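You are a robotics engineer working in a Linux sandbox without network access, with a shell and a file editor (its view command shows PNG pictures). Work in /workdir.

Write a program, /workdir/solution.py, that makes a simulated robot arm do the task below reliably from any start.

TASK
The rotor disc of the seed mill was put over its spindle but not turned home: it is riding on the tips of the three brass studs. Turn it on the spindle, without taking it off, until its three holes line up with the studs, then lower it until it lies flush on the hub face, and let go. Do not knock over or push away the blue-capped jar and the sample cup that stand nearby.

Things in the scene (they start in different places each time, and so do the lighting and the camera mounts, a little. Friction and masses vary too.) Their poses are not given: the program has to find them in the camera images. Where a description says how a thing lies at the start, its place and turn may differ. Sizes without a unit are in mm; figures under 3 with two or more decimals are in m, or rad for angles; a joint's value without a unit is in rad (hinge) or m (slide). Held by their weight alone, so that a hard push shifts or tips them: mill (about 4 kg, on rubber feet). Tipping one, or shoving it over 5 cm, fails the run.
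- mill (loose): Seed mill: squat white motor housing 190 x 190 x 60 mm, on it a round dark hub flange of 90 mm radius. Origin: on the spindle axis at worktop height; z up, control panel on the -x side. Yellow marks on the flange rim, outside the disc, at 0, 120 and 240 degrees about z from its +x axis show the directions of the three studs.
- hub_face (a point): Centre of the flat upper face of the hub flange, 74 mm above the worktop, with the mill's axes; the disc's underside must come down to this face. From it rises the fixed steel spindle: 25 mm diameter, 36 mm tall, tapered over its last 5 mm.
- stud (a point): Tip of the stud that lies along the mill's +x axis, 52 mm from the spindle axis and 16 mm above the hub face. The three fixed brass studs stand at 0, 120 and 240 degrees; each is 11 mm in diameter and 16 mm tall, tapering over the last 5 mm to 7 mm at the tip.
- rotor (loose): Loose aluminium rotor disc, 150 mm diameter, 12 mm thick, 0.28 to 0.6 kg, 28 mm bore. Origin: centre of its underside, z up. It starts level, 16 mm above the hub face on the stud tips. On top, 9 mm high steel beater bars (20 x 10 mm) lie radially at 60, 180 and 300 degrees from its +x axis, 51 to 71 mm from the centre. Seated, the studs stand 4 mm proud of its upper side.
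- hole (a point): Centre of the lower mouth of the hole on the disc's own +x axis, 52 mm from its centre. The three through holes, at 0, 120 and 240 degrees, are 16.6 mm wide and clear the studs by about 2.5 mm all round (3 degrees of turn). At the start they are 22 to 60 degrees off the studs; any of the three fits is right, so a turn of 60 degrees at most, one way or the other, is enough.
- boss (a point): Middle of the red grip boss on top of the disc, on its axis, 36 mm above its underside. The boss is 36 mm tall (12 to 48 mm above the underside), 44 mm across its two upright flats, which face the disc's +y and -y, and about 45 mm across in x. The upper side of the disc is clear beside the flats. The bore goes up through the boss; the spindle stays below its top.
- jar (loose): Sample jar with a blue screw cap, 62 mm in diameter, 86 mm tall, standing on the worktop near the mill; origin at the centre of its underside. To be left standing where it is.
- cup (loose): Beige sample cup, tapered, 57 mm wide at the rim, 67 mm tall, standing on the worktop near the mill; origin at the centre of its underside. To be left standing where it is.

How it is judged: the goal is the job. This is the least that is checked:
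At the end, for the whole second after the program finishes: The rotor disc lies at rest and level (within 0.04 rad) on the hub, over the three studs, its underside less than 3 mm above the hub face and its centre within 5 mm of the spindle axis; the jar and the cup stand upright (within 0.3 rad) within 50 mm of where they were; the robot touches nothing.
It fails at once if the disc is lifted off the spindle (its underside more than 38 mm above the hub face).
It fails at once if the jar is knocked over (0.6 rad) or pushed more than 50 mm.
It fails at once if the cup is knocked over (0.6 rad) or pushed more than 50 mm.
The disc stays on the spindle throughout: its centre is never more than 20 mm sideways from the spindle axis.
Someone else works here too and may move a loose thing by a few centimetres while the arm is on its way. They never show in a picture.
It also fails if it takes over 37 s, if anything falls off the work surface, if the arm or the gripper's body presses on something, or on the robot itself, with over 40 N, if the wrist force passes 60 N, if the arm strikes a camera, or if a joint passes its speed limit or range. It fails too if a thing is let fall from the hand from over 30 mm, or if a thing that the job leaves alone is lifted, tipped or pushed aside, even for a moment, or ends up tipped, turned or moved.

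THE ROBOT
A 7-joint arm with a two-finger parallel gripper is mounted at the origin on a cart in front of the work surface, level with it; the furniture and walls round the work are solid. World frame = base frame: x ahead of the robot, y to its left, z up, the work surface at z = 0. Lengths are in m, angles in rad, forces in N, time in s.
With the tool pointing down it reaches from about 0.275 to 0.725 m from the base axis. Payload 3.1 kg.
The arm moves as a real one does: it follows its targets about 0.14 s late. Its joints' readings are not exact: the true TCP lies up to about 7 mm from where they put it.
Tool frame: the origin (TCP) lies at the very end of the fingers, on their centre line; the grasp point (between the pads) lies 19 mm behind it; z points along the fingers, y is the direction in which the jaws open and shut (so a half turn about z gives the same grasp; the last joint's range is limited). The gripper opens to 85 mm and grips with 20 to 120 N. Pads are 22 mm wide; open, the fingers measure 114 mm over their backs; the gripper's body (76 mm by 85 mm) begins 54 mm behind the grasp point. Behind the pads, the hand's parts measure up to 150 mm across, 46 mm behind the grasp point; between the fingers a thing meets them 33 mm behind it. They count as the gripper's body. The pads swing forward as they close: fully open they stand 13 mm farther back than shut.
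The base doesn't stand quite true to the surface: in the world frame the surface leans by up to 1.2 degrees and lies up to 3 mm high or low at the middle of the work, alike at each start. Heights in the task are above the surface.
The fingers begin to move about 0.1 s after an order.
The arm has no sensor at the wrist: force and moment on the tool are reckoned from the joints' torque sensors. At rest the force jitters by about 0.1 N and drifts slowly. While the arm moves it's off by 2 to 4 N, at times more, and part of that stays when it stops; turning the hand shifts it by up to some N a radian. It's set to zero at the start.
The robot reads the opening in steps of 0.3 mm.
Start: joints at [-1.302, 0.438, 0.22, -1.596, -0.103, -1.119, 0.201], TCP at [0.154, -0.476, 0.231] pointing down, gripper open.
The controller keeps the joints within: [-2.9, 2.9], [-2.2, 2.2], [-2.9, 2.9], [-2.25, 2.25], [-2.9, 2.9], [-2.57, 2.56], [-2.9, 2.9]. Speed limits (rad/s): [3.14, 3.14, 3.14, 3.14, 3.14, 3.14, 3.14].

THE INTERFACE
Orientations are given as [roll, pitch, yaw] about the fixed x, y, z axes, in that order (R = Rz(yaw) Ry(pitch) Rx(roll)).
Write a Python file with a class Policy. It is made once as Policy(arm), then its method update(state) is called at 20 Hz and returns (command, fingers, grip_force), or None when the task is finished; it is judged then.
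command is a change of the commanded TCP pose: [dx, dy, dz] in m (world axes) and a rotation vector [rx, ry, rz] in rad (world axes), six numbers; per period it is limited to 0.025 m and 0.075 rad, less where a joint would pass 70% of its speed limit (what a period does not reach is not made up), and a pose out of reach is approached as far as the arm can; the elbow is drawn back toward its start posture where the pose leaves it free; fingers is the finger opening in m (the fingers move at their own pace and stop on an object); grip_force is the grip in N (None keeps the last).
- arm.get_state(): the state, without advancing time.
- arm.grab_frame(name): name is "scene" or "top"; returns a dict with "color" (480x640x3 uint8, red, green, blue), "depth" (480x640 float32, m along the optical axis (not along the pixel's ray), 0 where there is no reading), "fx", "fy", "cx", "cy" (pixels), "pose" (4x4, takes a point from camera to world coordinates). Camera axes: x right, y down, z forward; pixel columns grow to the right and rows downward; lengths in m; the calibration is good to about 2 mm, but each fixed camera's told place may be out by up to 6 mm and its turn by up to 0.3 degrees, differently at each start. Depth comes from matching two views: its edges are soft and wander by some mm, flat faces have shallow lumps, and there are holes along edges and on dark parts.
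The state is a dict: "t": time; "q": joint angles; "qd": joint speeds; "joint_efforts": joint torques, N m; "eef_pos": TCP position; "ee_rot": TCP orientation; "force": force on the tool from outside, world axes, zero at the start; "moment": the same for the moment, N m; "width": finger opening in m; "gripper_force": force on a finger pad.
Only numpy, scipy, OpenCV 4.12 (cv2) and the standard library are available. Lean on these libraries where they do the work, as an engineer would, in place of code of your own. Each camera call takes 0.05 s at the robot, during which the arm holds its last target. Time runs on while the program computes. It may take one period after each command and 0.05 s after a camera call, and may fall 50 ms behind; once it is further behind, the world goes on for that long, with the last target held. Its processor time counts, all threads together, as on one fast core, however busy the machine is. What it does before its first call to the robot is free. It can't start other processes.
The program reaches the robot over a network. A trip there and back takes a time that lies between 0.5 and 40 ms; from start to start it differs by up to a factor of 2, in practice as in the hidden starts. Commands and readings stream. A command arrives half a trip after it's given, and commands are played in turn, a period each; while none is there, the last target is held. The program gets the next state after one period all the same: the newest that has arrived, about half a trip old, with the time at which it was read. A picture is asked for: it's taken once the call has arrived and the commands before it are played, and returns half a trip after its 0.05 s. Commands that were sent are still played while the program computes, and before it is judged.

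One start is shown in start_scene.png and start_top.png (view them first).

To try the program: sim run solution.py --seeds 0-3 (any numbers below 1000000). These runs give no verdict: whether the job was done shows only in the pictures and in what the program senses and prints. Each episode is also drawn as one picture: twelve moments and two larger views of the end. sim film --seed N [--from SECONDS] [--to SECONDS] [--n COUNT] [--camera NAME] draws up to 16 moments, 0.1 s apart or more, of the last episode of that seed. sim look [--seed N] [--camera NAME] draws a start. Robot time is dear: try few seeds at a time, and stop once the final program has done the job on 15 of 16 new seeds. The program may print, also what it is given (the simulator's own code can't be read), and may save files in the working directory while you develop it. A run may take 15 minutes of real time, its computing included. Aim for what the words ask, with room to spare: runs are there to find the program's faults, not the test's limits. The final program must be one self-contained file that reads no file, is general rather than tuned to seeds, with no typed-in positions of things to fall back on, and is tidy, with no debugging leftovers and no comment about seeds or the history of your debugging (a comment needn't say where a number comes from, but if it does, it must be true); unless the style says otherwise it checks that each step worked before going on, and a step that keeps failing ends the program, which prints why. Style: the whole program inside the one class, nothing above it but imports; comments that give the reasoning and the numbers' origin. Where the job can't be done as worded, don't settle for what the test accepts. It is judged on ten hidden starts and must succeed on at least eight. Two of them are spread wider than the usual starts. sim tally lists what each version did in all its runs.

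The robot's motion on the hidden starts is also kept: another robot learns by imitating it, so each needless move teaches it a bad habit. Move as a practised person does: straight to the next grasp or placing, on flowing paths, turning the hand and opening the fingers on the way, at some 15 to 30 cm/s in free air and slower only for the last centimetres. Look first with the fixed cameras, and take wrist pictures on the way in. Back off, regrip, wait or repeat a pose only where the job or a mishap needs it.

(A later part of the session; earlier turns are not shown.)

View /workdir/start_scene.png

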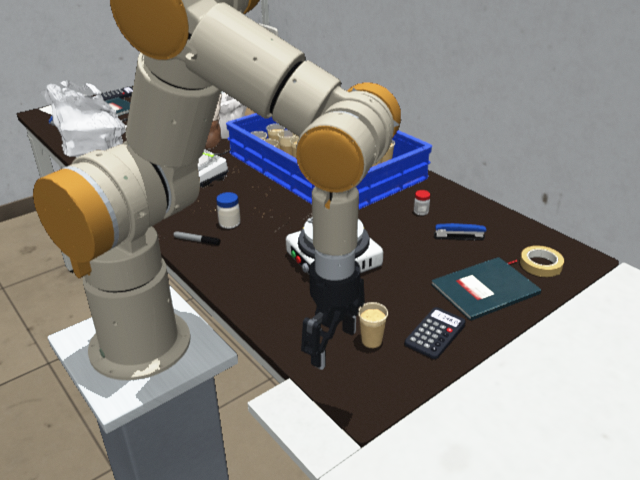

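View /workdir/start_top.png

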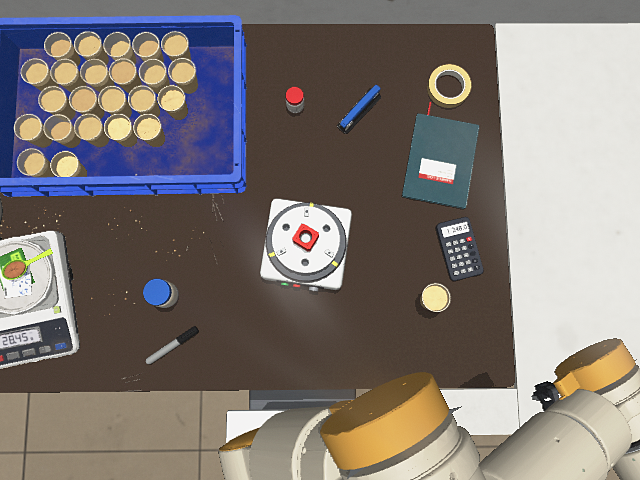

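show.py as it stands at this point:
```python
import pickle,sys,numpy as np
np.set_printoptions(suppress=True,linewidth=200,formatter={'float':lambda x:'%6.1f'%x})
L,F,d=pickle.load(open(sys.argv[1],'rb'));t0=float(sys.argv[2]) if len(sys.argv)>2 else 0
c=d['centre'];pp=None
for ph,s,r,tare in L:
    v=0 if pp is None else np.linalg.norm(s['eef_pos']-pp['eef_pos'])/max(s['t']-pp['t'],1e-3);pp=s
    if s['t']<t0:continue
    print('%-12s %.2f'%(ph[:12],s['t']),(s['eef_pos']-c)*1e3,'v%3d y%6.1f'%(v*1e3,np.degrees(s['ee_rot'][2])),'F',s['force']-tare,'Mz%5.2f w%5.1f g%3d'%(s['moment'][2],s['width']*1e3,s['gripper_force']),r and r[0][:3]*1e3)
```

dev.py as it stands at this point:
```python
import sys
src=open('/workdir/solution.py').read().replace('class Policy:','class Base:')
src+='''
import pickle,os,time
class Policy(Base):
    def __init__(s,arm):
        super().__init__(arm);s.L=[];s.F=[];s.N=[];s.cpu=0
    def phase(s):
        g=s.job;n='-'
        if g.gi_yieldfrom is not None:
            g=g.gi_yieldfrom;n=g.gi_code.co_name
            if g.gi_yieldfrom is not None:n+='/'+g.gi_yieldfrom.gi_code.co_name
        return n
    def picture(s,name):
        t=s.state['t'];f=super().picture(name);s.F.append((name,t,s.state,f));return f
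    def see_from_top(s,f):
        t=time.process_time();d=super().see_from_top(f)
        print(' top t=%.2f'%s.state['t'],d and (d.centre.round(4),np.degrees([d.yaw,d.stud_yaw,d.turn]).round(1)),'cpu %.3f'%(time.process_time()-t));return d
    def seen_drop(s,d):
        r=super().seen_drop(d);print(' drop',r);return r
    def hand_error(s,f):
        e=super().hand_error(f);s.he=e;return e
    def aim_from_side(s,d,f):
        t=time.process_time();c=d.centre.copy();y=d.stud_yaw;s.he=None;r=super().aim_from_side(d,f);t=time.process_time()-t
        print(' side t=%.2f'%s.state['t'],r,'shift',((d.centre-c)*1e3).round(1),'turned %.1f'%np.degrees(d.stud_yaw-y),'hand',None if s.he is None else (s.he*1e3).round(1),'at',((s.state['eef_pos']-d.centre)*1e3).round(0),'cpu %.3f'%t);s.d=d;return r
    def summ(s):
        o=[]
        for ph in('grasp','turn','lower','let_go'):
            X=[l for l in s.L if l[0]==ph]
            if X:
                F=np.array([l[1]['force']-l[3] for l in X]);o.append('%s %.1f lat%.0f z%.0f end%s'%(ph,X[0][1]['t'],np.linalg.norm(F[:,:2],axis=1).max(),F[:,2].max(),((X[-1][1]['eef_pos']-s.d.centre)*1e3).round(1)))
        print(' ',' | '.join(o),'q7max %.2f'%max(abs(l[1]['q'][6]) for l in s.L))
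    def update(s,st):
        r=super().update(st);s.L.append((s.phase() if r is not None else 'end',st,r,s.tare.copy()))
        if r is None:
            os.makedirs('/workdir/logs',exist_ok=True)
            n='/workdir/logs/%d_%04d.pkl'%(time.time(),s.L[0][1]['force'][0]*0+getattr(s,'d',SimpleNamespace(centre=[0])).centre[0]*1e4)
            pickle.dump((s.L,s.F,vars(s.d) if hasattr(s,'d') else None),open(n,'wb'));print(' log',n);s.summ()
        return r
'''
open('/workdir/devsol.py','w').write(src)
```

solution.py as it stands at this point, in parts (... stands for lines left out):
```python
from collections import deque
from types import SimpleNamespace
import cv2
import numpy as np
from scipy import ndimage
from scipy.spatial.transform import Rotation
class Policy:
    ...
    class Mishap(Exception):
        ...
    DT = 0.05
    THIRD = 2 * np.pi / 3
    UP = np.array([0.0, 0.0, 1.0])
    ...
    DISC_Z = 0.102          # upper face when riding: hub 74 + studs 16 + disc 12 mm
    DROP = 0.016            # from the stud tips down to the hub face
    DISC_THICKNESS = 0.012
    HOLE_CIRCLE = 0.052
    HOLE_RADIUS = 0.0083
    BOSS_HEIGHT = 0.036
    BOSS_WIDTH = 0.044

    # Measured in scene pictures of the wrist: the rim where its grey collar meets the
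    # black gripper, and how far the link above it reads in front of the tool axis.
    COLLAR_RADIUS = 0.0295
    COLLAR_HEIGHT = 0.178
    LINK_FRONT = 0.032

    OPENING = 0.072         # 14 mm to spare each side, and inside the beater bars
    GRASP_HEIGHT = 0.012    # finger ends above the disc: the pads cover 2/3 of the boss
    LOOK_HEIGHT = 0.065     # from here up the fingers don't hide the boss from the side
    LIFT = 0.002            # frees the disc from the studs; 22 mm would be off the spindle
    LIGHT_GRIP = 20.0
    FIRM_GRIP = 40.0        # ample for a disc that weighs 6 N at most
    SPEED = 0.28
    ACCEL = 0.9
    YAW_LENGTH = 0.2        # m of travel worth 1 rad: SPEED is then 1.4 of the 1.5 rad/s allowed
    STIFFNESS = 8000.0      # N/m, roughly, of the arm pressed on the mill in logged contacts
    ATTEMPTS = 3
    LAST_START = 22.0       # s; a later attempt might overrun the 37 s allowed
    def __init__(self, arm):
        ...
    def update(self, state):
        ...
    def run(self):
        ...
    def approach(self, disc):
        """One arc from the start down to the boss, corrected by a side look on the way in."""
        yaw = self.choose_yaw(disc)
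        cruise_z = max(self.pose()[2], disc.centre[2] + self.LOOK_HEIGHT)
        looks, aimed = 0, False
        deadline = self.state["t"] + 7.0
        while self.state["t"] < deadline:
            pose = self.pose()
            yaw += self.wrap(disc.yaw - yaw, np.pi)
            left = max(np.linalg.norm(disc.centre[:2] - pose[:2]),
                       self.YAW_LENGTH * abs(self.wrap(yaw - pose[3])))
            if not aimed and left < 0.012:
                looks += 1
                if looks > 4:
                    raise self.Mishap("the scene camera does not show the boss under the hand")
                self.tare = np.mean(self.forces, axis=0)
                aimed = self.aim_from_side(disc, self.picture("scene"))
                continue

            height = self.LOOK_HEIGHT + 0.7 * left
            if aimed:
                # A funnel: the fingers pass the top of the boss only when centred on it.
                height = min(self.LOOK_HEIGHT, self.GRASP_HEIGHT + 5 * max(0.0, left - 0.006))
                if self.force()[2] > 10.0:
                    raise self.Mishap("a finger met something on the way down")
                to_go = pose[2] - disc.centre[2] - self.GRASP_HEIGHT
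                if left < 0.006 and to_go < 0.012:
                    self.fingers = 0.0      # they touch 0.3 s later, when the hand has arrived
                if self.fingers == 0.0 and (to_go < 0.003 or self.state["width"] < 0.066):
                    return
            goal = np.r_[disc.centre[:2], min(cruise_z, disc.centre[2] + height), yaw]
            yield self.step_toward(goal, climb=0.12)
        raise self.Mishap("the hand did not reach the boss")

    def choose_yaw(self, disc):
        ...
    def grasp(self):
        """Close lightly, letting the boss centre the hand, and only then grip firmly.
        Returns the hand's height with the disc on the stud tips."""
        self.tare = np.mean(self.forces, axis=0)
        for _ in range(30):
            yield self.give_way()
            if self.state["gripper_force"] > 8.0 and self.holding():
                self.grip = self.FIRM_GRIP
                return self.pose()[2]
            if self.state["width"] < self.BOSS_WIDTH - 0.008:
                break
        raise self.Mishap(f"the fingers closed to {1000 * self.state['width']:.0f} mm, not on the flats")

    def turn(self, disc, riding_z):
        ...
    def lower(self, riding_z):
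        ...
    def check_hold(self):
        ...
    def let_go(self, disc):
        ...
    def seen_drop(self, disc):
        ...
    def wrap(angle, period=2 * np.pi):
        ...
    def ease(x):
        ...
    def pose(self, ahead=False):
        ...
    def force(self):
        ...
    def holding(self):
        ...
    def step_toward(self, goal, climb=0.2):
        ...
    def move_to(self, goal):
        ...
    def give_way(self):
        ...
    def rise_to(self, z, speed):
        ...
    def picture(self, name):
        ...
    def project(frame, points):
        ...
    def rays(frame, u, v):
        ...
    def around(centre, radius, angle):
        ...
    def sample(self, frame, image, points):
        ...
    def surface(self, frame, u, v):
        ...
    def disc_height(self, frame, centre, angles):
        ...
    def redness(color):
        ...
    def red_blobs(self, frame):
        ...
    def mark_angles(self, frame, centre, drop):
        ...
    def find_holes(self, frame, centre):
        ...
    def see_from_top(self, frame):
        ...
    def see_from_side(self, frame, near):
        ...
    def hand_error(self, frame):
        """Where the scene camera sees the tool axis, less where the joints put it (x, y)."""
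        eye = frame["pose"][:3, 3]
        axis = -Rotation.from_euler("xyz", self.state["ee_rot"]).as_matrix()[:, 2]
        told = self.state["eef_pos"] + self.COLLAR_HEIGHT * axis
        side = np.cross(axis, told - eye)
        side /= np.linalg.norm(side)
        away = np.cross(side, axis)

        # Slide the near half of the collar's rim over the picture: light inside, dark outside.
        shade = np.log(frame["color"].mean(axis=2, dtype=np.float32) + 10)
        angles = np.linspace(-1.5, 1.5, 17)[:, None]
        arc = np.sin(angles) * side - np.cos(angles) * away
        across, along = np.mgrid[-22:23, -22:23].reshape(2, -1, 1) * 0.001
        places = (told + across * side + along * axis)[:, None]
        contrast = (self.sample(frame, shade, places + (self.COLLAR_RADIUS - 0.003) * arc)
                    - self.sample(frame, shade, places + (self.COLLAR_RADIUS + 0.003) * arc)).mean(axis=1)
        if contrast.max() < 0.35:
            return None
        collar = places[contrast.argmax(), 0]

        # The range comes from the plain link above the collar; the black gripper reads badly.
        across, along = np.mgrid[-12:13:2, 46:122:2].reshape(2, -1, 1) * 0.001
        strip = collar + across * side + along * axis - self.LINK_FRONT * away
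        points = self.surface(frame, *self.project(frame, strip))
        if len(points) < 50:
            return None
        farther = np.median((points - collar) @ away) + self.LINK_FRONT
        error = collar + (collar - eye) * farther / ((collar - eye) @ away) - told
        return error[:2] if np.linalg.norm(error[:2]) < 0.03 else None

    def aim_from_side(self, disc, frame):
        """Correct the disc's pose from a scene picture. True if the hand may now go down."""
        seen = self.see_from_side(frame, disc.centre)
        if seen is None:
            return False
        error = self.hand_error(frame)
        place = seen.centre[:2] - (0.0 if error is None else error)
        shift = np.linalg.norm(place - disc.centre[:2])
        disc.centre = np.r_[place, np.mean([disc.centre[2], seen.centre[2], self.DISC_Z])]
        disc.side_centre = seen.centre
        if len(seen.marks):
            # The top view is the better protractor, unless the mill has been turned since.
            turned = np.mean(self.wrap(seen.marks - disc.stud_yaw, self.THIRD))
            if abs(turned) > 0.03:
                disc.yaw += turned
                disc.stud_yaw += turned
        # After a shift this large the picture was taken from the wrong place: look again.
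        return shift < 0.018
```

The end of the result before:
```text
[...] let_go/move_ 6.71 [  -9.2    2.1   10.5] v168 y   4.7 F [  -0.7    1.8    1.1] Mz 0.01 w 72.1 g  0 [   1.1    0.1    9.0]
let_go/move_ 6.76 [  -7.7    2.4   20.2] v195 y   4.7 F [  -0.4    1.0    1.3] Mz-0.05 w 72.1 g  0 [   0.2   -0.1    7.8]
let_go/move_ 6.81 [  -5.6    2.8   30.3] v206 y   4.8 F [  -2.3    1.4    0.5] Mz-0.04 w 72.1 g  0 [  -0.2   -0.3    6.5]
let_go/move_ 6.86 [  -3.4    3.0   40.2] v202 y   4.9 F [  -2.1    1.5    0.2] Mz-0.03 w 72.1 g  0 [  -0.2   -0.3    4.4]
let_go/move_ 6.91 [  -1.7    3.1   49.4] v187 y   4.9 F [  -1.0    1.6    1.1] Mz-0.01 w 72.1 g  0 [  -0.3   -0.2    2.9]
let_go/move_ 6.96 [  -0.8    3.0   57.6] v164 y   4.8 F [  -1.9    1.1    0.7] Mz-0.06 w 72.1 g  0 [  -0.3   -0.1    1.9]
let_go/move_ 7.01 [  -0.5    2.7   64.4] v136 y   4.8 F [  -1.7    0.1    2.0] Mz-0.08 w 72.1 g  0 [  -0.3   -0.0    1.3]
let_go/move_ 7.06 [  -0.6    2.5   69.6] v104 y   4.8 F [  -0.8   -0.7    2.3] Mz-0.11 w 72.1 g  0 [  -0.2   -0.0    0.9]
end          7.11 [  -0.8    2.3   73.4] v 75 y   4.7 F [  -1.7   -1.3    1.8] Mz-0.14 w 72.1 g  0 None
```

```bash
cd /workdir; mv logs/* old; sim run devsol.py --seeds 4-13 | grep -v -e printed -e drawn
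```

View /workdir/pics/film_16_0.png

```text
seed 4: ran (8.84 s)
  peaks (forces smoothed over 0.04 s; joint_speed as a share of its limit): {'wrist_N': 12.36, 'joint_speed': 0.2}
     top t=0.07 (array([ 0.5883, -0.1282,  0.0993]), array([ 11.5, -24.4, -35.8])) cpu 0.015
     side t=2.55 True shift [8.  4.3 3.6] turned 0.0 hand [-9.2 -3.8] at [-12.  -6.  91.] cpu 0.022
     drop 0.016919362341625166
    Done: the disc is seated on the hub.
     log /workdir/logs/1799215231_5963.pkl
      grasp 3.4 lat2 z0 end[-1.8 -0.5 12.8] | turn 3.5 lat8 z3 end[-1.3 -2.5 15.1] | lower 5.0 lat10 z3 end[-1.4 -2.6 -2.9] | let_go 6.5 lat8 z11 end[-0.9 -2.1 -3.5] q7max 0.47
seed 5: ran (8.53 s)
  peaks (forces smoothed over 0.04 s; joint_speed as a share of its limit): {'wrist_N': 26.15, 'joint_speed': 0.18}
     top t=0.07 (array([ 0.4433, -0.0286,  0.0976]), array([ 13.9, -12.5, -26.4])) cpu 0.015
     side t=2.48 True shift [4.7 9.1 2.1] turned 0.0 hand [-1.2 -1.7] at [ -3. -10.  99.] cpu 0.019
     drop 0.017955416327749107
    Done: the disc is seated on the hub.
     log /workdir/logs/1799215231_4479.pkl
      grasp 3.3 lat4 z3 end[-1.7 -1.5 11.8] | turn 3.6 lat11 z10 end[-0.2 -6.9 14.7] | lower 4.8 lat10 z4 end[ 0.4 -7.9 -3.1] | let_go 6.2 lat7 z25 end[ 0.5 -7.9 -3.3] q7max 0.39
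seed 6: ran (8.98 s)
  peaks (forces smoothed over 0.04 s; joint_speed as a share of its limit): {'wrist_N': 16.7, 'joint_speed': 0.23}
     top t=0.07 (array([ 0.5323, -0.0913,  0.1025]), array([ 40.1,  -7. , -47.2])) cpu 0.018
     side t=2.48 True shift [ 2.1 11.1  1.9] turned 0.0 hand [-1.  -2.7] at [ -4. -12.  96.] cpu 0.020
     drop 0.015455931435037651
    Done: the disc is seated on the hub.
     log /workdir/logs/1799215232_5344.pkl
      grasp 3.3 lat1 z0 end[-1.5 -0.8 12. ] | turn 3.6 lat10 z5 end[ 0.7 -5.1 14.5] | lower 5.1 lat11 z4 end[ 0.9 -5.8 -3.4] | let_go 6.6 lat5 z15 end[ 1.1 -5.9 -3.8] q7max 0.48
seed 7: ran (8.94 s)
  peaks (forces smoothed over 0.04 s; joint_speed as a share of its limit): {'wrist_N': 34.98, 'joint_speed': 0.33}
     top t=0.07 (array([ 0.4898, -0.1323,  0.1082]), array([ 68. , -15.6,  36.5])) cpu 0.015
     side t=2.25 True shift [ 0.3  4.  -4.6] turned 0.0 hand None at [ -3.  -7. 102.] cpu 0.021
     drop 0.014726241616695224
    Done: the disc is seated on the hub.
     log /workdir/logs/1799215234_4901.pkl
      grasp 3.2 lat2 z7 end[ 0.4 -0.1 14.2] | turn 3.3 lat23 z28 end[-6.6  2.8 15.5] | lower 4.7 lat8 z6 end[-6.   1.5 -2.2] | let_go 6.6 lat8 z20 end[-5.3  1.5 -2.7] q7max 1.94
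seed 8: ran (8.68 s)
  peaks (forces smoothed over 0.04 s; joint_speed as a share of its limit): {'wrist_N': 39.03, 'joint_speed': 0.23}
     top t=0.07 (array([ 0.483 , -0.1009,  0.1061]), array([ 66.9,  16.4, -50.5])) cpu 0.014
     side t=2.38 True shift [ 6.1  6.8 -1.1] turned 0.0 hand [ 0.1 -7.5] at [-4. -6. 98.] cpu 0.019
     drop 0.015300174338899186
    Done: the disc is seated on the hub.
     log /workdir/logs/1799215258_4891.pkl
      grasp 3.2 lat17 z17 end[-4.  -0.6 11.9] | turn 3.4 lat33 z34 end[-5.8  0.2 13.4] | lower 5.1 lat14 z6 end[-5.7  0.3 -3.3] | let_go 6.3 lat10 z16 end[-5.2 -0.1 -4.3] q7max 0.99
seed 9: ran (9.26 s)
  peaks (forces smoothed over 0.04 s; joint_speed as a share of its limit): {'wrist_N': 46.66, 'joint_speed': 0.23}
     top t=0.07 (array([ 0.6463, -0.1788,  0.1033]), array([106.4,  15.7,  29.2])) cpu 0.016
     side t=2.56 True shift [-1.3  8.8  0.1] turned 0.0 hand [0.8 3.4] at [ -6. -11. 103.] cpu 0.023
     drop 0.015165964314604263
    Done: the disc is seated on the hub.
     log /workdir/logs/1799215260_6450.pkl
      grasp 3.5 lat30 z31 end[-6.  -2.2 13.7] | turn 3.7 lat34 z36 end[-11.1  -3.2  15.6] | lower 4.9 lat9 z4 end[-10.1  -4.9  -0.7] | let_go 6.9 lat11 z13 end[-9.7 -4.8 -1.3] q7max 1.32
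seed 10: ran (8.64 s)
  peaks (forces smoothed over 0.04 s; joint_speed as a share of its limit): {'wrist_N': 36.31, 'joint_speed': 0.34}
     top t=0.07 (array([ 0.5183, -0.2012,  0.1003]), array([ 64.9, -20.3,  34.8])) cpu 0.015
     side t=2.20 True shift [1.9 1.3 4.3] turned 0.0 hand [ 0.9 -1.9] at [-3. -3. 93.] cpu 0.019
     drop 0.016049270368517887
    Done: the disc is seated on the hub.
     log /workdir/logs/1799215254_5202.pkl
      grasp 3.0 lat1 z6 end[ 0.4 -0.2 14.8] | turn 3.1 lat24 z30 end[-5.6  3.1 16.1] | lower 4.5 lat8 z2 end[-4.9  1.5 -1.6] | let_go 6.3 lat10 z13 end[-4.1  1.3 -2.1] q7max 1.89
seed 11: ran (8.23 s)
  peaks (forces smoothed over 0.04 s; joint_speed as a share of its limit): {'wrist_N': 23.23, 'joint_speed': 0.19}
     top t=0.07 (array([ 0.4484, -0.1759,  0.1017]), array([  5.5, -27.1, -32.5])) cpu 0.016
     side t=2.08 True shift [8.8 5.  0.8] turned 0.0 hand [-10.4  -7.2] at [-7. -6. 98.] cpu 0.021
     drop 0.013864837415013986
    Done: the disc is seated on the hub.
     log /workdir/logs/1799215259_4571.pkl
      grasp 3.0 lat1 z1 end[-2.  -0.6 12.2] | turn 3.1 lat8 z8 end[-1.5 -1.7 14. ] | lower 4.4 lat7 z3 end[-1.6 -1.8 -3.7] | let_go 5.9 lat5 z22 end[-1.4 -1.9 -4. ] q7max 0.33
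seed 12: ran (8.48 s)
  peaks (forces smoothed over 0.04 s; joint_speed as a share of its limit): {'wrist_N': 25.23, 'joint_speed': 0.18}
     top t=0.07 (array([ 0.4471, -0.0922,  0.1043]), array([ 12.8, -18.6, -31.4])) cpu 0.021
     side t=2.27 True shift [ 1.2  1.  -2.1] turned 0.0 hand [ 2.3 -3.5] at [  0.  -2. 103.] cpu 0.018
     drop 0.017593092912983388
    Done: the disc is seated on the hub.
     log /workdir/logs/1799215275_4483.pkl
      grasp 3.2 lat2 z1 end[-2.3 -0.6 11.7] | turn 3.4 lat8 z5 end[-1.4 -2.2 13.8] | lower 4.7 lat7 z3 end[-1.8 -2.4 -3.9] | let_go 6.1 lat4 z25 end[-1.6 -2.4 -4.3] q7max 0.33
seed 13: ran (9.06 s)
  peaks (forces smoothed over 0.04 s; joint_speed as a share of its limit): {'wrist_N': 14.58, 'joint_speed': 0.16}
     top t=0.07 (array([0.5838, 0.0329, 0.1103]), array([  9.3, -13.8, -23.2])) cpu 0.017
     side t=2.91 True shift [-0.7  7.7 -4.9] turned 0.0 hand [ 1.8 -2.6] at [ -3.  -9. 102.] cpu 0.019
     drop 0.017933110636837002
    Done: the disc is seated on the hub.
     log /workdir/logs/1799215280_5831.pkl
      grasp 3.9 lat1 z6 end[-1.5 -1.8 12.6] | turn 4.0 lat9 z10 end[-0.6 -6.9 15.5] | lower 5.2 lat9 z6 end[-0.2 -7.5 -2.5] | let_go 6.7 lat7 z15 end[ 0.  -7.4 -2.8] q7max 0.58
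10 run
```

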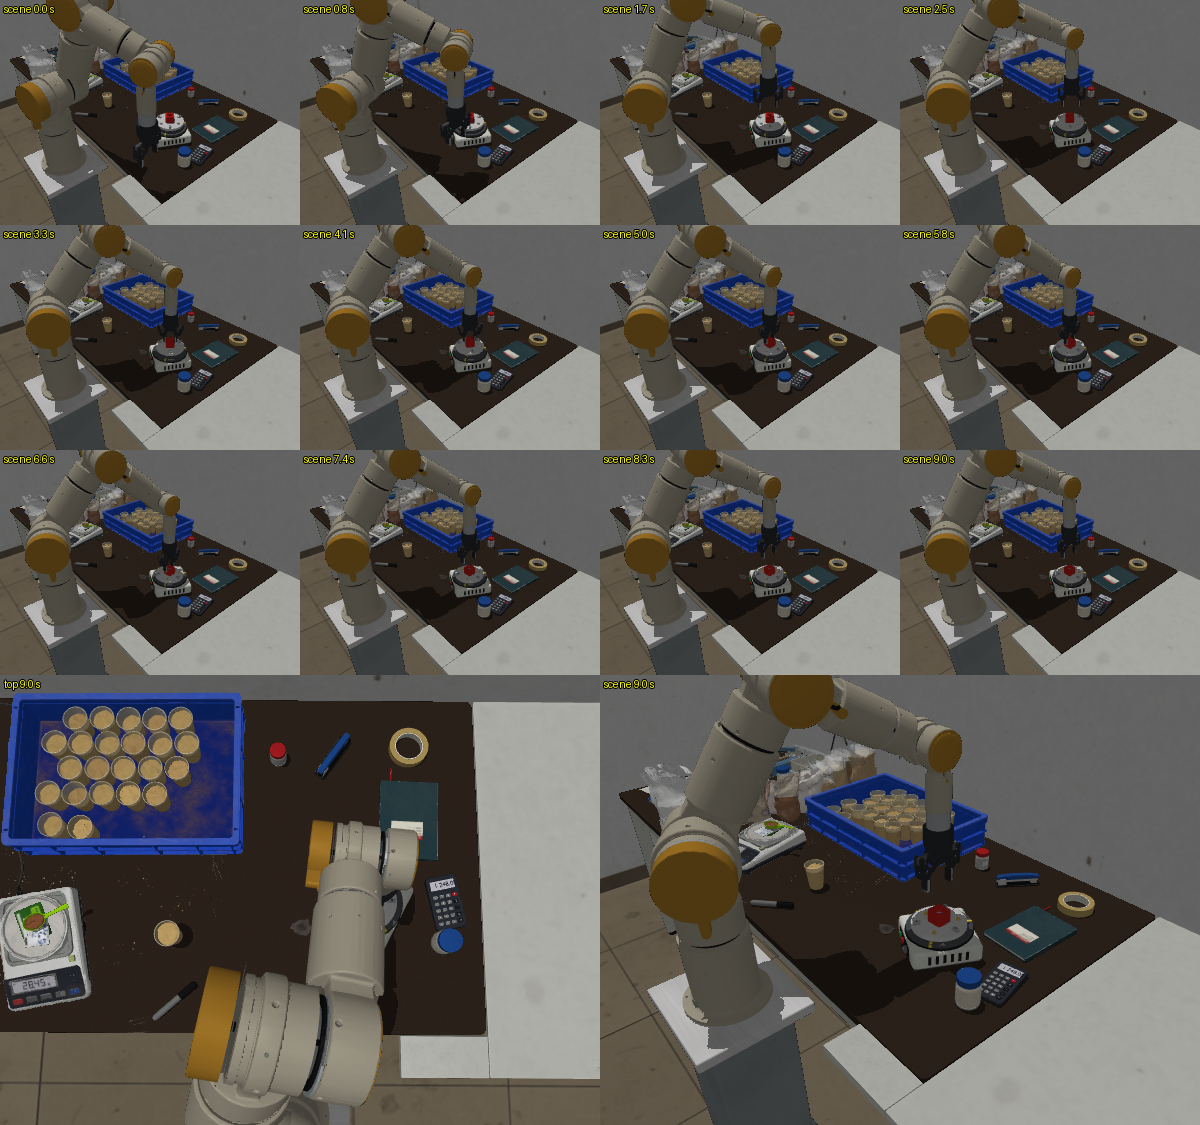

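```bash
cd /workdir; cat > cal.py <<'E'
import pickle,glob,numpy as np,cv2,sys
from solution import Policy
np.set_printoptions(suppress=True,linewidth=200,formatter={'float':lambda x:'%5.1f'%x})
P=Policy(None);E=[]
for n in sorted(sum([glob.glob(a) for a in sys.argv[1:]],[])):
    L,F,d=pickle.load(open(n,'rb'))
    X=[l for l in L if l[0] in('turn','lower')][3:]
    if not X: continue
    p=np.array([complex(*l[1]['eef_pos'][:2]) for l in X]);f=np.array([complex(*(l[1]['force']-l[3])[:2]) for l in X]);y=np.array([l[1]['ee_rot'][2] for l in X])
    p=p+f/abs(f)*.0015*np.clip((abs(f)-2)/3,0,1)+f*2e-5
    A=np.c_[np.ones(len(p)),np.exp(1j*y)];w=np.linalg.lstsq(A,p,rcond=None)[0];c=np.array([w[0].real,w[0].imag])
    top=P.see_from_top(F[0][3]);fr=F[1][3];P.state=F[1][2];s=P.see_from_side(fr,top.centre);h=P.hand_error(fr)
    a=c-fr['pose'][:2,3];a/=np.linalg.norm(a);B=np.array([a,[-a[1],a[0]]])
    e=[top.centre[:2]-c,s.centre[:2]-c,s.centre[:2]-c-(h if h is not None else np.nan)];e=np.array([B@x*1e3 for x in e]);E.append(e.ravel())
    print(n[-8:],'top',e[0],'scene',e[1],'rel',e[2],'res %.1f'%(np.std(p-A@w)*1e3),'turn %d'%np.degrees(top.turn),'z',np.array([top.centre[2],s.centre[2],X[0][1]['eef_pos'][2]])*1e3, 'marks',np.degrees(P.wrap(s.marks-top.stud_yaw,P.THIRD)))
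    if h is None: cv2.imwrite('a.png',cv2.resize(fr['color'][50:300,250:450,::-1],None,fx=4,fy=4))
E=np.array(E);print(np.nanmean(E,0),np.nanstd(E,0))
E
python3 cal.py 'old/17992151[89]*' 'logs/*'
```

View /workdir/a.png

```text
4479.pkl top [  1.7  -3.8] scene [  9.7  -2.2] rel [ 11.8  -2.2] res 0.3 turn -26 z [ 97.6  99.5 112.5] marks [  1.0]
5963.pkl top [ -4.1  -1.9] scene [ -4.5  -0.8] rel [  4.6  -4.7] res 0.4 turn -35 z [ 99.3 107.4 116.0] marks [  0.8]
5344.pkl top [ -0.3  -8.5] scene [  6.8  -4.0] rel [  9.5  -3.0] res 0.3 turn -47 z [102.5 108.6 116.9] marks [  0.4]
4901.pkl top [  2.1  -7.1] scene [  5.3  -4.7] rel [  nan   nan] res 0.5 turn 36 z [108.2 100.5 116.8] marks [ -0.2]
5202.pkl top [  1.8  -3.3] scene [  3.3  -5.8] rel [  4.0  -3.8] res 0.4 turn 34 z [100.3 111.6 118.4] marks [ -0.2]
4891.pkl top [ -0.9  -5.8] scene [  2.6 -11.0] rel [  8.3  -6.1] res 0.4 turn -50 z [106.1 106.9 116.7] marks [ -0.1]
4571.pkl top [ -5.5  -0.2] scene [ -8.2  -0.5] rel [  4.0  -3.5] res 0.4 turn -32 z [101.7 103.8 114.8] marks [  0.6]
6450.pkl top [  6.2  -9.7] scene [ 14.0  -0.4] rel [ 11.1  -2.4] res 0.4 turn 29 z [103.3 105.1 117.4] marks [ -0.6]
4483.pkl top [  2.8  -3.8] scene [  3.0  -8.1] rel [  4.3  -4.1] res 0.4 turn -31 z [104.3 100.4 114.2] marks [  1.3]
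5831.pkl top [  3.3  -7.4] scene [  8.0  -5.0] rel [  8.9  -2.0] res 0.4 turn -23 z [110.3 104.0 119.0] marks [  0.7]
4350.pkl top [ -2.4  -8.1] scene [ -1.4  -3.4] rel [  1.9  -3.4] res 0.5 turn -34 z [100.2 103.9 114.1] marks [  0.3]
5255.pkl top [  2.7  -8.0] scene [  1.0  -6.8] rel [  5.9  -3.8] res 0.6 turn 42 z [104.1 106.5 117.3] marks [  0.1]
5345.pkl top [  4.7   1.5] scene [ 16.0  -6.9] rel [  5.3  -2.9] res 0.5 turn -53 z [100.8  99.5 113.3] marks [ -0.6]
4427.pkl top [  3.8  -6.4] scene [ 12.2   1.9] rel [  5.1  -2.1] res 0.5 turn -26 z [106.6  99.2 115.0] marks [  0.6]
[  1.1  -5.2   4.8  -4.1   6.5  -3.4] [  3.2   3.2   6.7   3.4   2.9   1.1]
```

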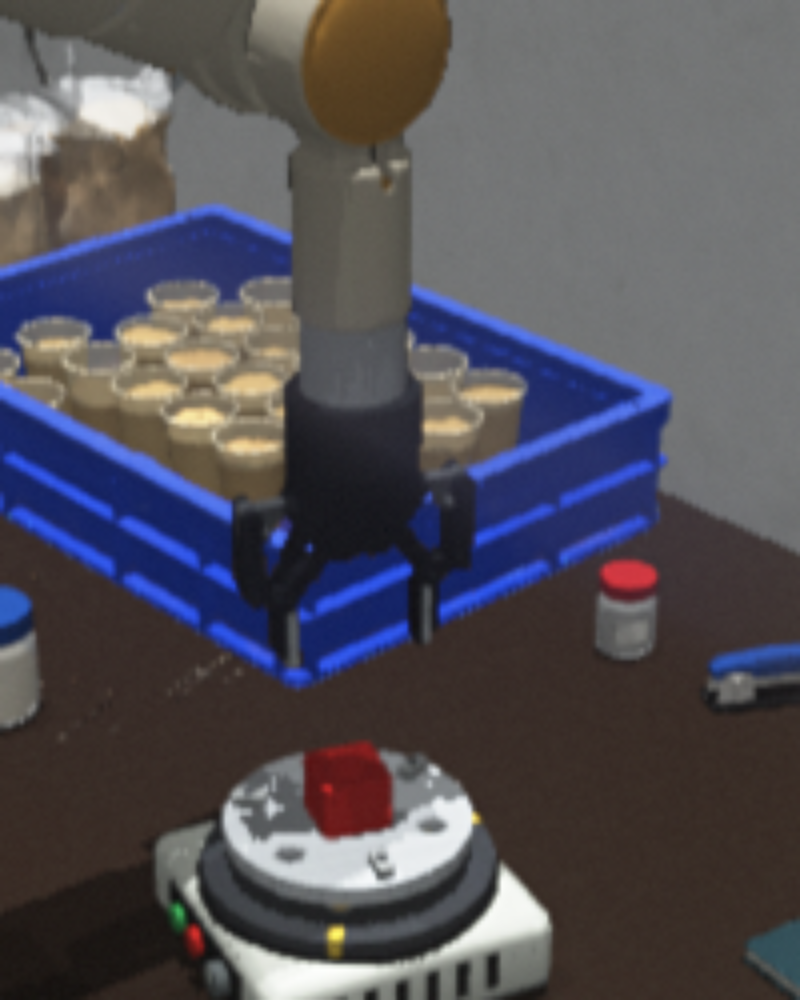

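```bash
cd /workdir; python3 - <<'E'
s=open('solution.py').read()
def between(a,b,new):
    global s
    i=s.index(a);j=s.index(b,i);s=s[:i]+new+s[j:]
def rep(a,b):
    global s
    assert a in s,a
    s=s.replace(a,b)
rep("    LINK_FRONT = 0.032\n","""    LINK_FRONT = 0.032
    # Hand-eye calibration: the mean offset (x, y) from the axis that the wrist shows to the
    # fingers, found by comparing that aim with where the spindle was then felt.
    FINGER_OFFSET = np.array([0.007, 0.0025])
""")
rep("contrast.max() < 0.35:","contrast.max() < 0.2:")
rep("return error[:2] if np","return error[:2] + self.FINGER_OFFSET if np")
rep('"""Where the scene camera sees the tool axis, less where the joints put it (x, y)."""','"""Where the scene camera shows the hand, less where the joints put it (x, y), or None."""')
rep("""        place = seen.centre[:2] - (0.0 if error is None else error)
        shift = np.linalg.norm(place - disc.centre[:2])
""","""        place = seen.centre[:2] - (0.0 if error is None else error)
        shift = np.linalg.norm(place - disc.centre[:2])
        moved = shift > 0.016               # more than the cameras' errors: someone shifted the mill
        if not moved:
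            # Across the line of sight this view is good to 1 mm. Along it, it is no better
            # than the top view (3 mm each), so there the two are averaged.
            sight = place - frame["pose"][:2, 3]
            place += 0.5 * sight * ((disc.centre[:2] - place) @ sight) / (sight @ sight)
""")
rep("""        # After a shift this large the picture was taken from the wrong place: look again.
        return shift < 0.018""","""        # If it was moved, a finger may have hidden part of the boss: look again from over it.
        return not moved""")
rep("""                if left < 0.006 and to_go < 0.012:
                    self.fingers = 0.0      # they touch 0.3 s later, when the hand has arrived
                if self.fingers == 0.0 and (to_go < 0.003 or self.state["width"] < 0.066):
                    return
""","""                if left < 0.006 and to_go < 0.018:
                    self.fingers = self.NARROW      # the tips are beside the boss by now
                    if to_go < 0.005:
                        return
""")
rep("""        for _ in range(30):
            yield self.give_way()
            if self.state["gripper_force"] > 8.0 and self.holding():
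                self.grip = self.FIRM_GRIP
""","""        for _ in range(50):
            # A finger that touches early waits for the hand to give way, to spare the mill.
            if np.linalg.norm(self.force()[:2]) < 8.0:
                self.fingers = max(0.0, self.fingers - 0.003)
            yield self.give_way()
            if self.state["gripper_force"] > 8.0 and self.holding():
                self.fingers, self.grip = 0.0, self.FIRM_GRIP
""")
rep("    OPENING = 0.072         # 14 mm to spare each side, and inside the beater bars\n","    OPENING = 0.076         # 16 mm to spare each side of the boss\n    NARROW = 0.060          # from here the fingers close slowly\n")
open('solution.py','w').write(s)
s=open('dev.py').read()
s=s.replace("open('/workdir/devsol.py'","""if len(sys.argv)>1:
    src+='''
Dev=Policy
class Policy(Dev):
    n=0
    def see_from_top(s,f):
        d=super().see_from_top(f);s.n+=1
        if s.n==1:
            k=int(d.centre[0]*1e3/7)%7
            MODE
        return d
'''.replace('MODE',{'move':'a=k*.9;d.centre[:2]+=.045*np.array([np.cos(a),np.sin(a)]);b=.2*(-1)**k;d.yaw+=b;d.stud_yaw+=b;print("inject",a,b)','jam':'d.turn*=.55'}[sys.argv[1]])
open('/workdir/devsol.py'""")
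open('dev.py','w').write(s)
E
mkdir -p old2; mv logs/* old2; python3 dev.py; sim run devsol.py --seeds 8-9 | grep -v -e printed -e drawn;python3 show.py $(ls logs/*|tail -1) 2.8 | head -40;  python3 dev.py move; sim run devsol.py --seeds 14-17 | grep -v -e printed -e drawn; python3 dev.py jam; sim run devsol.py --seeds 18 | grep -v -e printed
```

```text
seed 8: ran (9.13 s)
  peaks (forces smoothed over 0.04 s; joint_speed as a share of its limit): {'wrist_N': 21.77, 'joint_speed': 0.23}
     top t=0.07 (array([ 0.483 , -0.1009,  0.1061]), array([ 66.9,  16.4, -50.5])) cpu 0.013
     side t=2.38 True shift [-1.7  3.3 -1.1] turned 0.0 hand [ 7.1 -5. ] at [ 4. -3. 98.] cpu 0.016
     drop 0.01613061516255021
    Done: the disc is seated on the hub.
     log /workdir/logs/1799215417_4812.pkl
      grasp 3.2 lat5 z5 end[-0.8 -0.1 12.3] | turn 3.6 lat7 z14 end[-1.8  0.9 14.3] | lower 5.3 lat5 z4 end[-2.4 -0.  -3.3] | let_go 6.8 lat5 z20 end[-2.3 -0.1 -3.7] q7max 1.00
seed 9: ran (9.36 s)
  peaks (forces smoothed over 0.04 s; joint_speed as a share of its limit): {'wrist_N': 16.1, 'joint_speed': 0.23}
     top t=0.07 (array([ 0.6463, -0.1788,  0.1033]), array([106.4,  15.7,  29.2])) cpu 0.015
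     side t=2.56 True shift [-7.6  6.9  0.1] turned 0.0 hand [7.8 5.9] at [  1.  -9. 103.] cpu 0.020
     drop 0.012752233864653295
    Done: the disc is seated on the hub.
     log /workdir/logs/1799215416_6387.pkl
      grasp 3.4 lat2 z6 end[-2.1  1.1 12. ] | turn 3.8 lat14 z15 end[-5.7  0.4 14.4] | lower 5.1 lat8 z4 end[-5.6 -1.4 -3.3] | let_go 7.0 lat11 z13 end[-5.3 -1.5 -3.6] q7max 1.32
2 run
approach     2.83 [   0.1   -0.2   53.9] v120 y  67.1 F [  -0.4   -0.8    0.9] Mz-0.06 w 76.1 g  0 [   0.0   -0.0   -6.0]
approach     2.88 [  -0.2   -0.0   47.9] v119 y  67.0 F [  -1.4   -1.1   -0.0] Mz-0.09 w 76.1 g  0 [  -0.0   -0.0   -5.4]
approach     2.92 [  -0.2    0.1   42.0] v119 y  67.0 F [  -1.1   -1.4   -0.9] Mz-0.07 w 76.1 g  0 [   0.0   -0.0   -3.5]
approach     2.98 [  -0.1    0.2   36.0] v120 y  67.0 F [  -0.7   -1.2   -0.5] Mz-0.03 w 76.1 g  0 [   0.0   -0.0   -2.3]
approach     3.02 [  -0.1    0.3   30.0] v119 y  66.9 F [  -0.7   -2.3   -0.6] Mz 0.03 w 76.1 g  0 [   0.0   -0.1   -1.5]
approach     3.08 [  -0.4    0.4   24.4] v112 y  66.9 F [  -1.0   -0.7    0.5] Mz-0.13 w 76.1 g  0 [   0.1   -0.1   -1.0]
approach     3.12 [  -0.8    0.4   19.8] v 91 y  66.9 F [  -0.6   -0.5    0.4] Mz-0.10 w 76.1 g  0 [   0.2   -0.1   -0.6]
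grasp        3.17 [  -1.0    0.5   16.7] v 63 y  66.9 F [  -0.0    1.1    0.3] Mz-0.16 w 75.5 g  0 [   0.0    0.0    0.0]
grasp        3.23 [  -1.1    0.5   14.5] v 42 y  66.8 F [   0.7    0.4    0.9] Mz-0.12 w 69.0 g  0 [   0.0    0.0    0.0]
grasp        3.27 [  -1.7    0.3   13.0] v 32 y  66.8 F [   0.8   -0.1    0.7] Mz-0.06 w 61.9 g  0 [   0.0    0.0    0.0]
grasp        3.33 [  -2.4   -0.2   12.0] v 26 y  66.9 F [   0.9   -0.1   -0.4] Mz-0.05 w 59.4 g  0 [   0.0   -0.0    0.0]
grasp        3.38 [  -2.4   -0.6   11.7] v 11 y  67.0 F [  -0.1   -0.1   -0.1] Mz-0.09 w 56.7 g  0 [   0.0   -0.0    0.0]
grasp        3.42 [  -1.6   -0.6   11.9] v 16 y  67.0 F [  -0.0   -0.4    0.2] Mz-0.08 w 53.6 g  0 [  -0.0   -0.0    0.0]
grasp        3.48 [  -0.8   -0.3   12.2] v 17 y  66.9 F [  -0.1    0.0    0.1] Mz-0.10 w 50.5 g  0 [  -0.0   -0.0    0.0]
grasp        3.52 [  -0.5   -0.3   12.4] v  8 y  66.9 F [  -1.9    0.5    1.1] Mz-0.09 w 47.4 g  0 [  -0.0    0.0    0.0]
grasp        3.58 [  -0.8   -0.1   12.3] v  7 y  66.9 F [  -4.7    1.6    5.3] Mz-0.05 w 44.7 g  2 [  -0.0    0.0    0.0]
turn         3.62 [  -1.1   -0.0   12.4] v  6 y  66.8 F [  -5.1    1.4    6.3] Mz-0.05 w 43.7 g 19 [  -0.1    0.0    1.0]
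turn         3.67 [  -1.1   -0.1   12.4] v  1 y  66.8 F [  -6.1    2.9   13.6] Mz-0.04 w 43.1 g 41 [  -0.1    0.0    0.8]
turn         3.73 [  -1.1   -0.0   12.5] v  1 y  66.8 F [  -5.5    1.7    9.5] Mz-0.06 w 43.1 g 40 [  -0.1    0.0    0.6]
turn         3.77 [  -1.1   -0.0   12.5] v  0 y  66.8 F [  -4.9    1.8    6.4] Mz-0.05 w 43.1 g 40 [  -0.1    0.0    0.2]
turn         3.83 [  -1.1    0.0   12.6] v  2 y  66.8 F [  -3.6    0.0   -1.2] Mz-0.05 w 43.1 g 40 [  -0.0    0.0    0.1]
turn         3.88 [  -1.1    0.1   12.8] v  4 y  66.8 F [  -3.2   -0.2   -4.8] Mz-0.05 w 43.1 g 41 [  -0.0   -0.0    0.2]
turn         3.92 [  -1.1    0.3   13.2] v  9 y  66.8 F [  -4.6    0.8   -4.7] Mz-0.09 w 43.1 g 41 [  -0.0    0.0    0.2]
turn         3.98 [  -1.1    0.4   13.6] v  8 y  66.6 F [  -4.8    0.8   -5.0] Mz-0.08 w 43.1 g 41 [  -0.1    0.0    0.1]
turn         4.03 [  -1.1    0.3   14.0] v  7 y  66.3 F [  -4.9   -0.3   -4.7] Mz-0.01 w 43.1 g 41 [  -0.1    0.0   -0.0]
turn         4.08 [  -1.1    0.3   14.2] v  3 y  65.6 F [  -6.1   -0.6   -4.6] Mz-0.08 w 43.1 g 41 [  -0.1   -0.0   -0.0]
turn         4.12 [  -1.1    0.2   14.3] v  3 y  64.7 F [  -5.4   -0.4   -4.8] Mz-0.08 w 43.1 g 41 [  -0.1   -0.0   -0.0]
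turn         4.17 [  -1.2    0.2   14.5] v  2 y  63.6 F [  -6.1   -0.3   -5.2] Mz-0.14 w 43.1 g 41 [  -0.1   -0.0   -0.0]
turn         4.22 [  -1.2    0.2   14.5] v  1 y  62.2 F [  -5.7    0.5   -4.0] Mz-0.20 w 43.1 g 41 [  -0.1    0.0   -0.0]
turn         4.28 [  -1.2    0.2   14.5] v  0 y  60.6 F [  -4.7    0.7   -4.2] Mz-0.19 w 43.1 g 41 [  -0.1    0.0   -0.0]
turn         4.33 [  -1.2    0.2   14.5] v  0 y  58.9 F [  -4.4   -0.3   -3.4] Mz-0.14 w 43.1 g 41 [  -0.1    0.0   -0.0]
turn         4.38 [  -1.3    0.2   14.5] v  1 y  56.9 F [  -5.3   -0.4   -3.5] Mz-0.18 w 43.1 g 41 [  -0.1   -0.0   -0.0]
turn         4.42 [  -1.3    0.3   14.5] v  1 y  54.9 F [  -4.8   -0.3   -3.1] Mz-0.17 w 43.1 g 41 [  -0.1   -0.0   -0.0]
turn         4.47 [  -1.4    0.4   14.4] v  2 y  52.7 F [  -5.0   -0.5   -3.7] Mz-0.14 w 43.1 g 41 [  -0.1   -0.0    0.0]
turn         4.53 [  -1.4    0.5   14.4] v  2 y  50.4 F [  -4.9   -0.5   -3.8] Mz-0.16 w 43.1 g 41 [  -0.1   -0.0    0.0]
turn         4.58 [  -1.4    0.5   14.4] v  1 y  48.0 F [  -5.9    0.2   -2.8] Mz-0.25 w 43.1 g 41 [  -0.1   -0.0    0.0]
turn         4.62 [  -1.5    0.5   14.4] v  1 y  45.5 F [  -5.7   -1.0   -3.1] Mz-0.21 w 43.1 g 41 [  -0.1   -0.0    0.0]
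turn         4.67 [  -1.5    0.5   14.4] v  1 y  43.1 F [  -5.2   -0.8   -2.3] Mz-0.23 w 43.1 g 41 [  -0.1   -0.0    0.0]
turn         4.72 [  -1.6    0.5   14.4] v  1 y  40.6 F [  -5.3    0.0   -3.4] Mz-0.34 w 43.1 g 41 [  -0.1   -0.0    0.0]
turn         4.78 [  -1.6    0.5   14.4] v  0 y  38.1 F [  -5.2   -0.5   -3.4] Mz-0.32 w 43.1 g 41 [  -0.1   -0.0    0.0]
seed 14: ran (10.57 s)
  peaks (forces smoothed over 0.04 s; joint_speed as a share of its limit): {'wrist_N': 15.52, 'joint_speed': 0.26}
     top t=0.07 (array([0.6233, 0.0249, 0.107 ]), array([96.8, 20.8, 44. ])) cpu 0.010
    inject 4.5 -0.2
     side t=2.88 False shift [ 6.9 43.2 -1.8] turned 11.6 hand [8.  8.1] at [-10. -44.  99.] cpu 0.016
     side t=3.47 True shift [-3.1 -1.3  0.6] turned 0.0 hand [9.3 6.8] at [ 2. -1. 85.] cpu 0.012
     drop 0.018594204734640796
    Done: the disc is seated on the hub.
     log /workdir/logs/1799215442_6176.pkl
      grasp 4.3 lat7 z5 end[ 1.8 -0.6 13.3] | turn 4.7 lat10 z6 end[ 2.2  0.3 15.3] | lower 6.2 lat9 z3 end[ 2.7 -1.9 -2. ] | let_go 8.2 lat7 z13 end[ 3.1 -1.9 -2.4] q7max 1.90
seed 15: ran (9.82 s)
  peaks (forces smoothed over 0.04 s; joint_speed as a share of its limit): {'wrist_N': 16.7, 'joint_speed': 0.23}
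     top t=0.07 (array([ 0.4921, -0.0588,  0.1096]), array([ 22.4, -26.1, -48.5])) cpu 0.008
    inject 0.0 0.2
     side t=2.55 False shift [-45.9   5.6  -3.6] turned -11.0 hand [ 6.6 -8.6] at [42. -8. 98.] cpu 0.013
     side t=3.18 True shift [-4.8 -1.4 -1.6] turned 0.0 hand [14.2 -2.9] at [11.  1. 89.] cpu 0.013
     drop 0.01411809895748195
    Done: the disc is seated on the hub.
     log /workdir/logs/1799215446_4864.pkl
      grasp 4.0 lat11 z4 end[ 0.  -3.1 13.7] | turn 4.4 lat10 z6 end[ 1.  -3.4 16. ] | lower 6.0 lat6 z2 end[ 0.6 -3.6 -1.6] | let_go 7.5 lat3 z19 end[ 1.2 -4.1 -2.2] q7max 0.52
seed 16: ran (10.27 s)
  peaks (forces smoothed over 0.04 s; joint_speed as a share of its limit): {'wrist_N': 18.12, 'joint_speed': 0.3}
     top t=0.07 (array([ 0.5982, -0.0486,  0.0989]), array([77.3, -8.7, 34. ])) cpu 0.019
    inject 0.9 -0.2
     side t=2.92 False shift [-29.9 -24.1   4.1] turned 11.0 hand [ 6.6 -5.5] at [27. 23. 96.] cpu 0.011
     side t=3.57 True shift [-2.9 -3.   1.5] turned 0.0 hand [11.4 -0.1] at [ 7.  4. 82.] cpu 0.010
     drop 0.016799818352077556
    Done: the disc is seated on the hub.
     log /workdir/logs/1799215445_5933.pkl
      grasp 4.3 lat4 z2 end[ 0.2  0.8 12.7] | turn 4.8 lat11 z9 end[ 1.3  1.8 14.8] | lower 6.1 lat8 z5 end[ 2.5  0.7 -2.7] | let_go 7.9 lat5 z18 end[ 2.6  0.6 -3. ] q7max 2.23
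seed 17: ran (10.37 s)
  peaks (forces smoothed over 0.04 s; joint_speed as a share of its limit): {'wrist_N': 15.27, 'joint_speed': 0.34}
     top t=0.07 (array([ 0.5996, -0.0849,  0.1015]), array([60.6, -7.6, 51.8])) cpu 0.016
    inject 0.9 -0.2
     side t=2.83 False shift [-29.  -36.8   1.8] turned 11.6 hand [6.4 4.7] at [24. 34. 98.] cpu 0.017
     side t=3.47 True shift [-1.9 -2.7  0.2] turned 0.0 hand [13. 12.] at [ 6.  2. 90.] cpu 0.012
     drop 0.012865043511063434
    Done: the disc is seated on the hub.
     log /workdir/logs/1799215443_5967.pkl
      grasp 4.3 lat3 z3 end[ 0.8  0.7 13. ] | turn 4.8 lat7 z8 end[ 4.   0.9 15.2] | lower 6.4 lat11 z5 end[ 4.6  0.3 -2.1] | let_go 8.0 lat7 z17 end[ 4.9  0.  -2.6] q7max 2.44
4 run
seed 18: ran (19.47 s)
  peaks (forces smoothed over 0.04 s; joint_speed as a share of its limit): {'wrist_N': 31.84, 'joint_speed': 0.3}
     top t=0.07 (array([ 0.626 , -0.0619,  0.0922]), array([ 41.5, -24. ,  54.5])) cpu 0.014
     side t=2.83 True shift [-4.8  0.5  7.2] turned 0.0 hand [11.4 -3.1] at [ 2. -1. 92.] cpu 0.010
    Mishap: the disc stopped 16 mm above the hub.
     drop 0.002184620916726332
    The disc is not seated.
     top t=10.31 (array([ 0.6263, -0.0628,  0.0928]), array([ 71.7, -23.9,  24.4])) cpu 0.010
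     side t=13.05 True shift [-5.6 -0.3  7.4] turned 0.0 hand [11.1 -3.4] at [ 4. -1. 95.] cpu 0.017
     drop 0.017646237917489205
    Done: the disc is seated on the hub.
     log /workdir/logs/1799215492_6206.pkl
      grasp 3.6 lat7 z9 end[-1.8 -3.1 11.4] | turn 4.0 lat12 z28 end[-3.1 -3.2 13.6] | lower 5.3 lat9 z16 end[-2.3 -3.  -3.7] | let_go 6.6 lat11 z29 end[-2.3 -3.  -4.3] q7max 2.01
seed 18 drawn, picture: /workdir/pics/film_33_18.png
1 run
```

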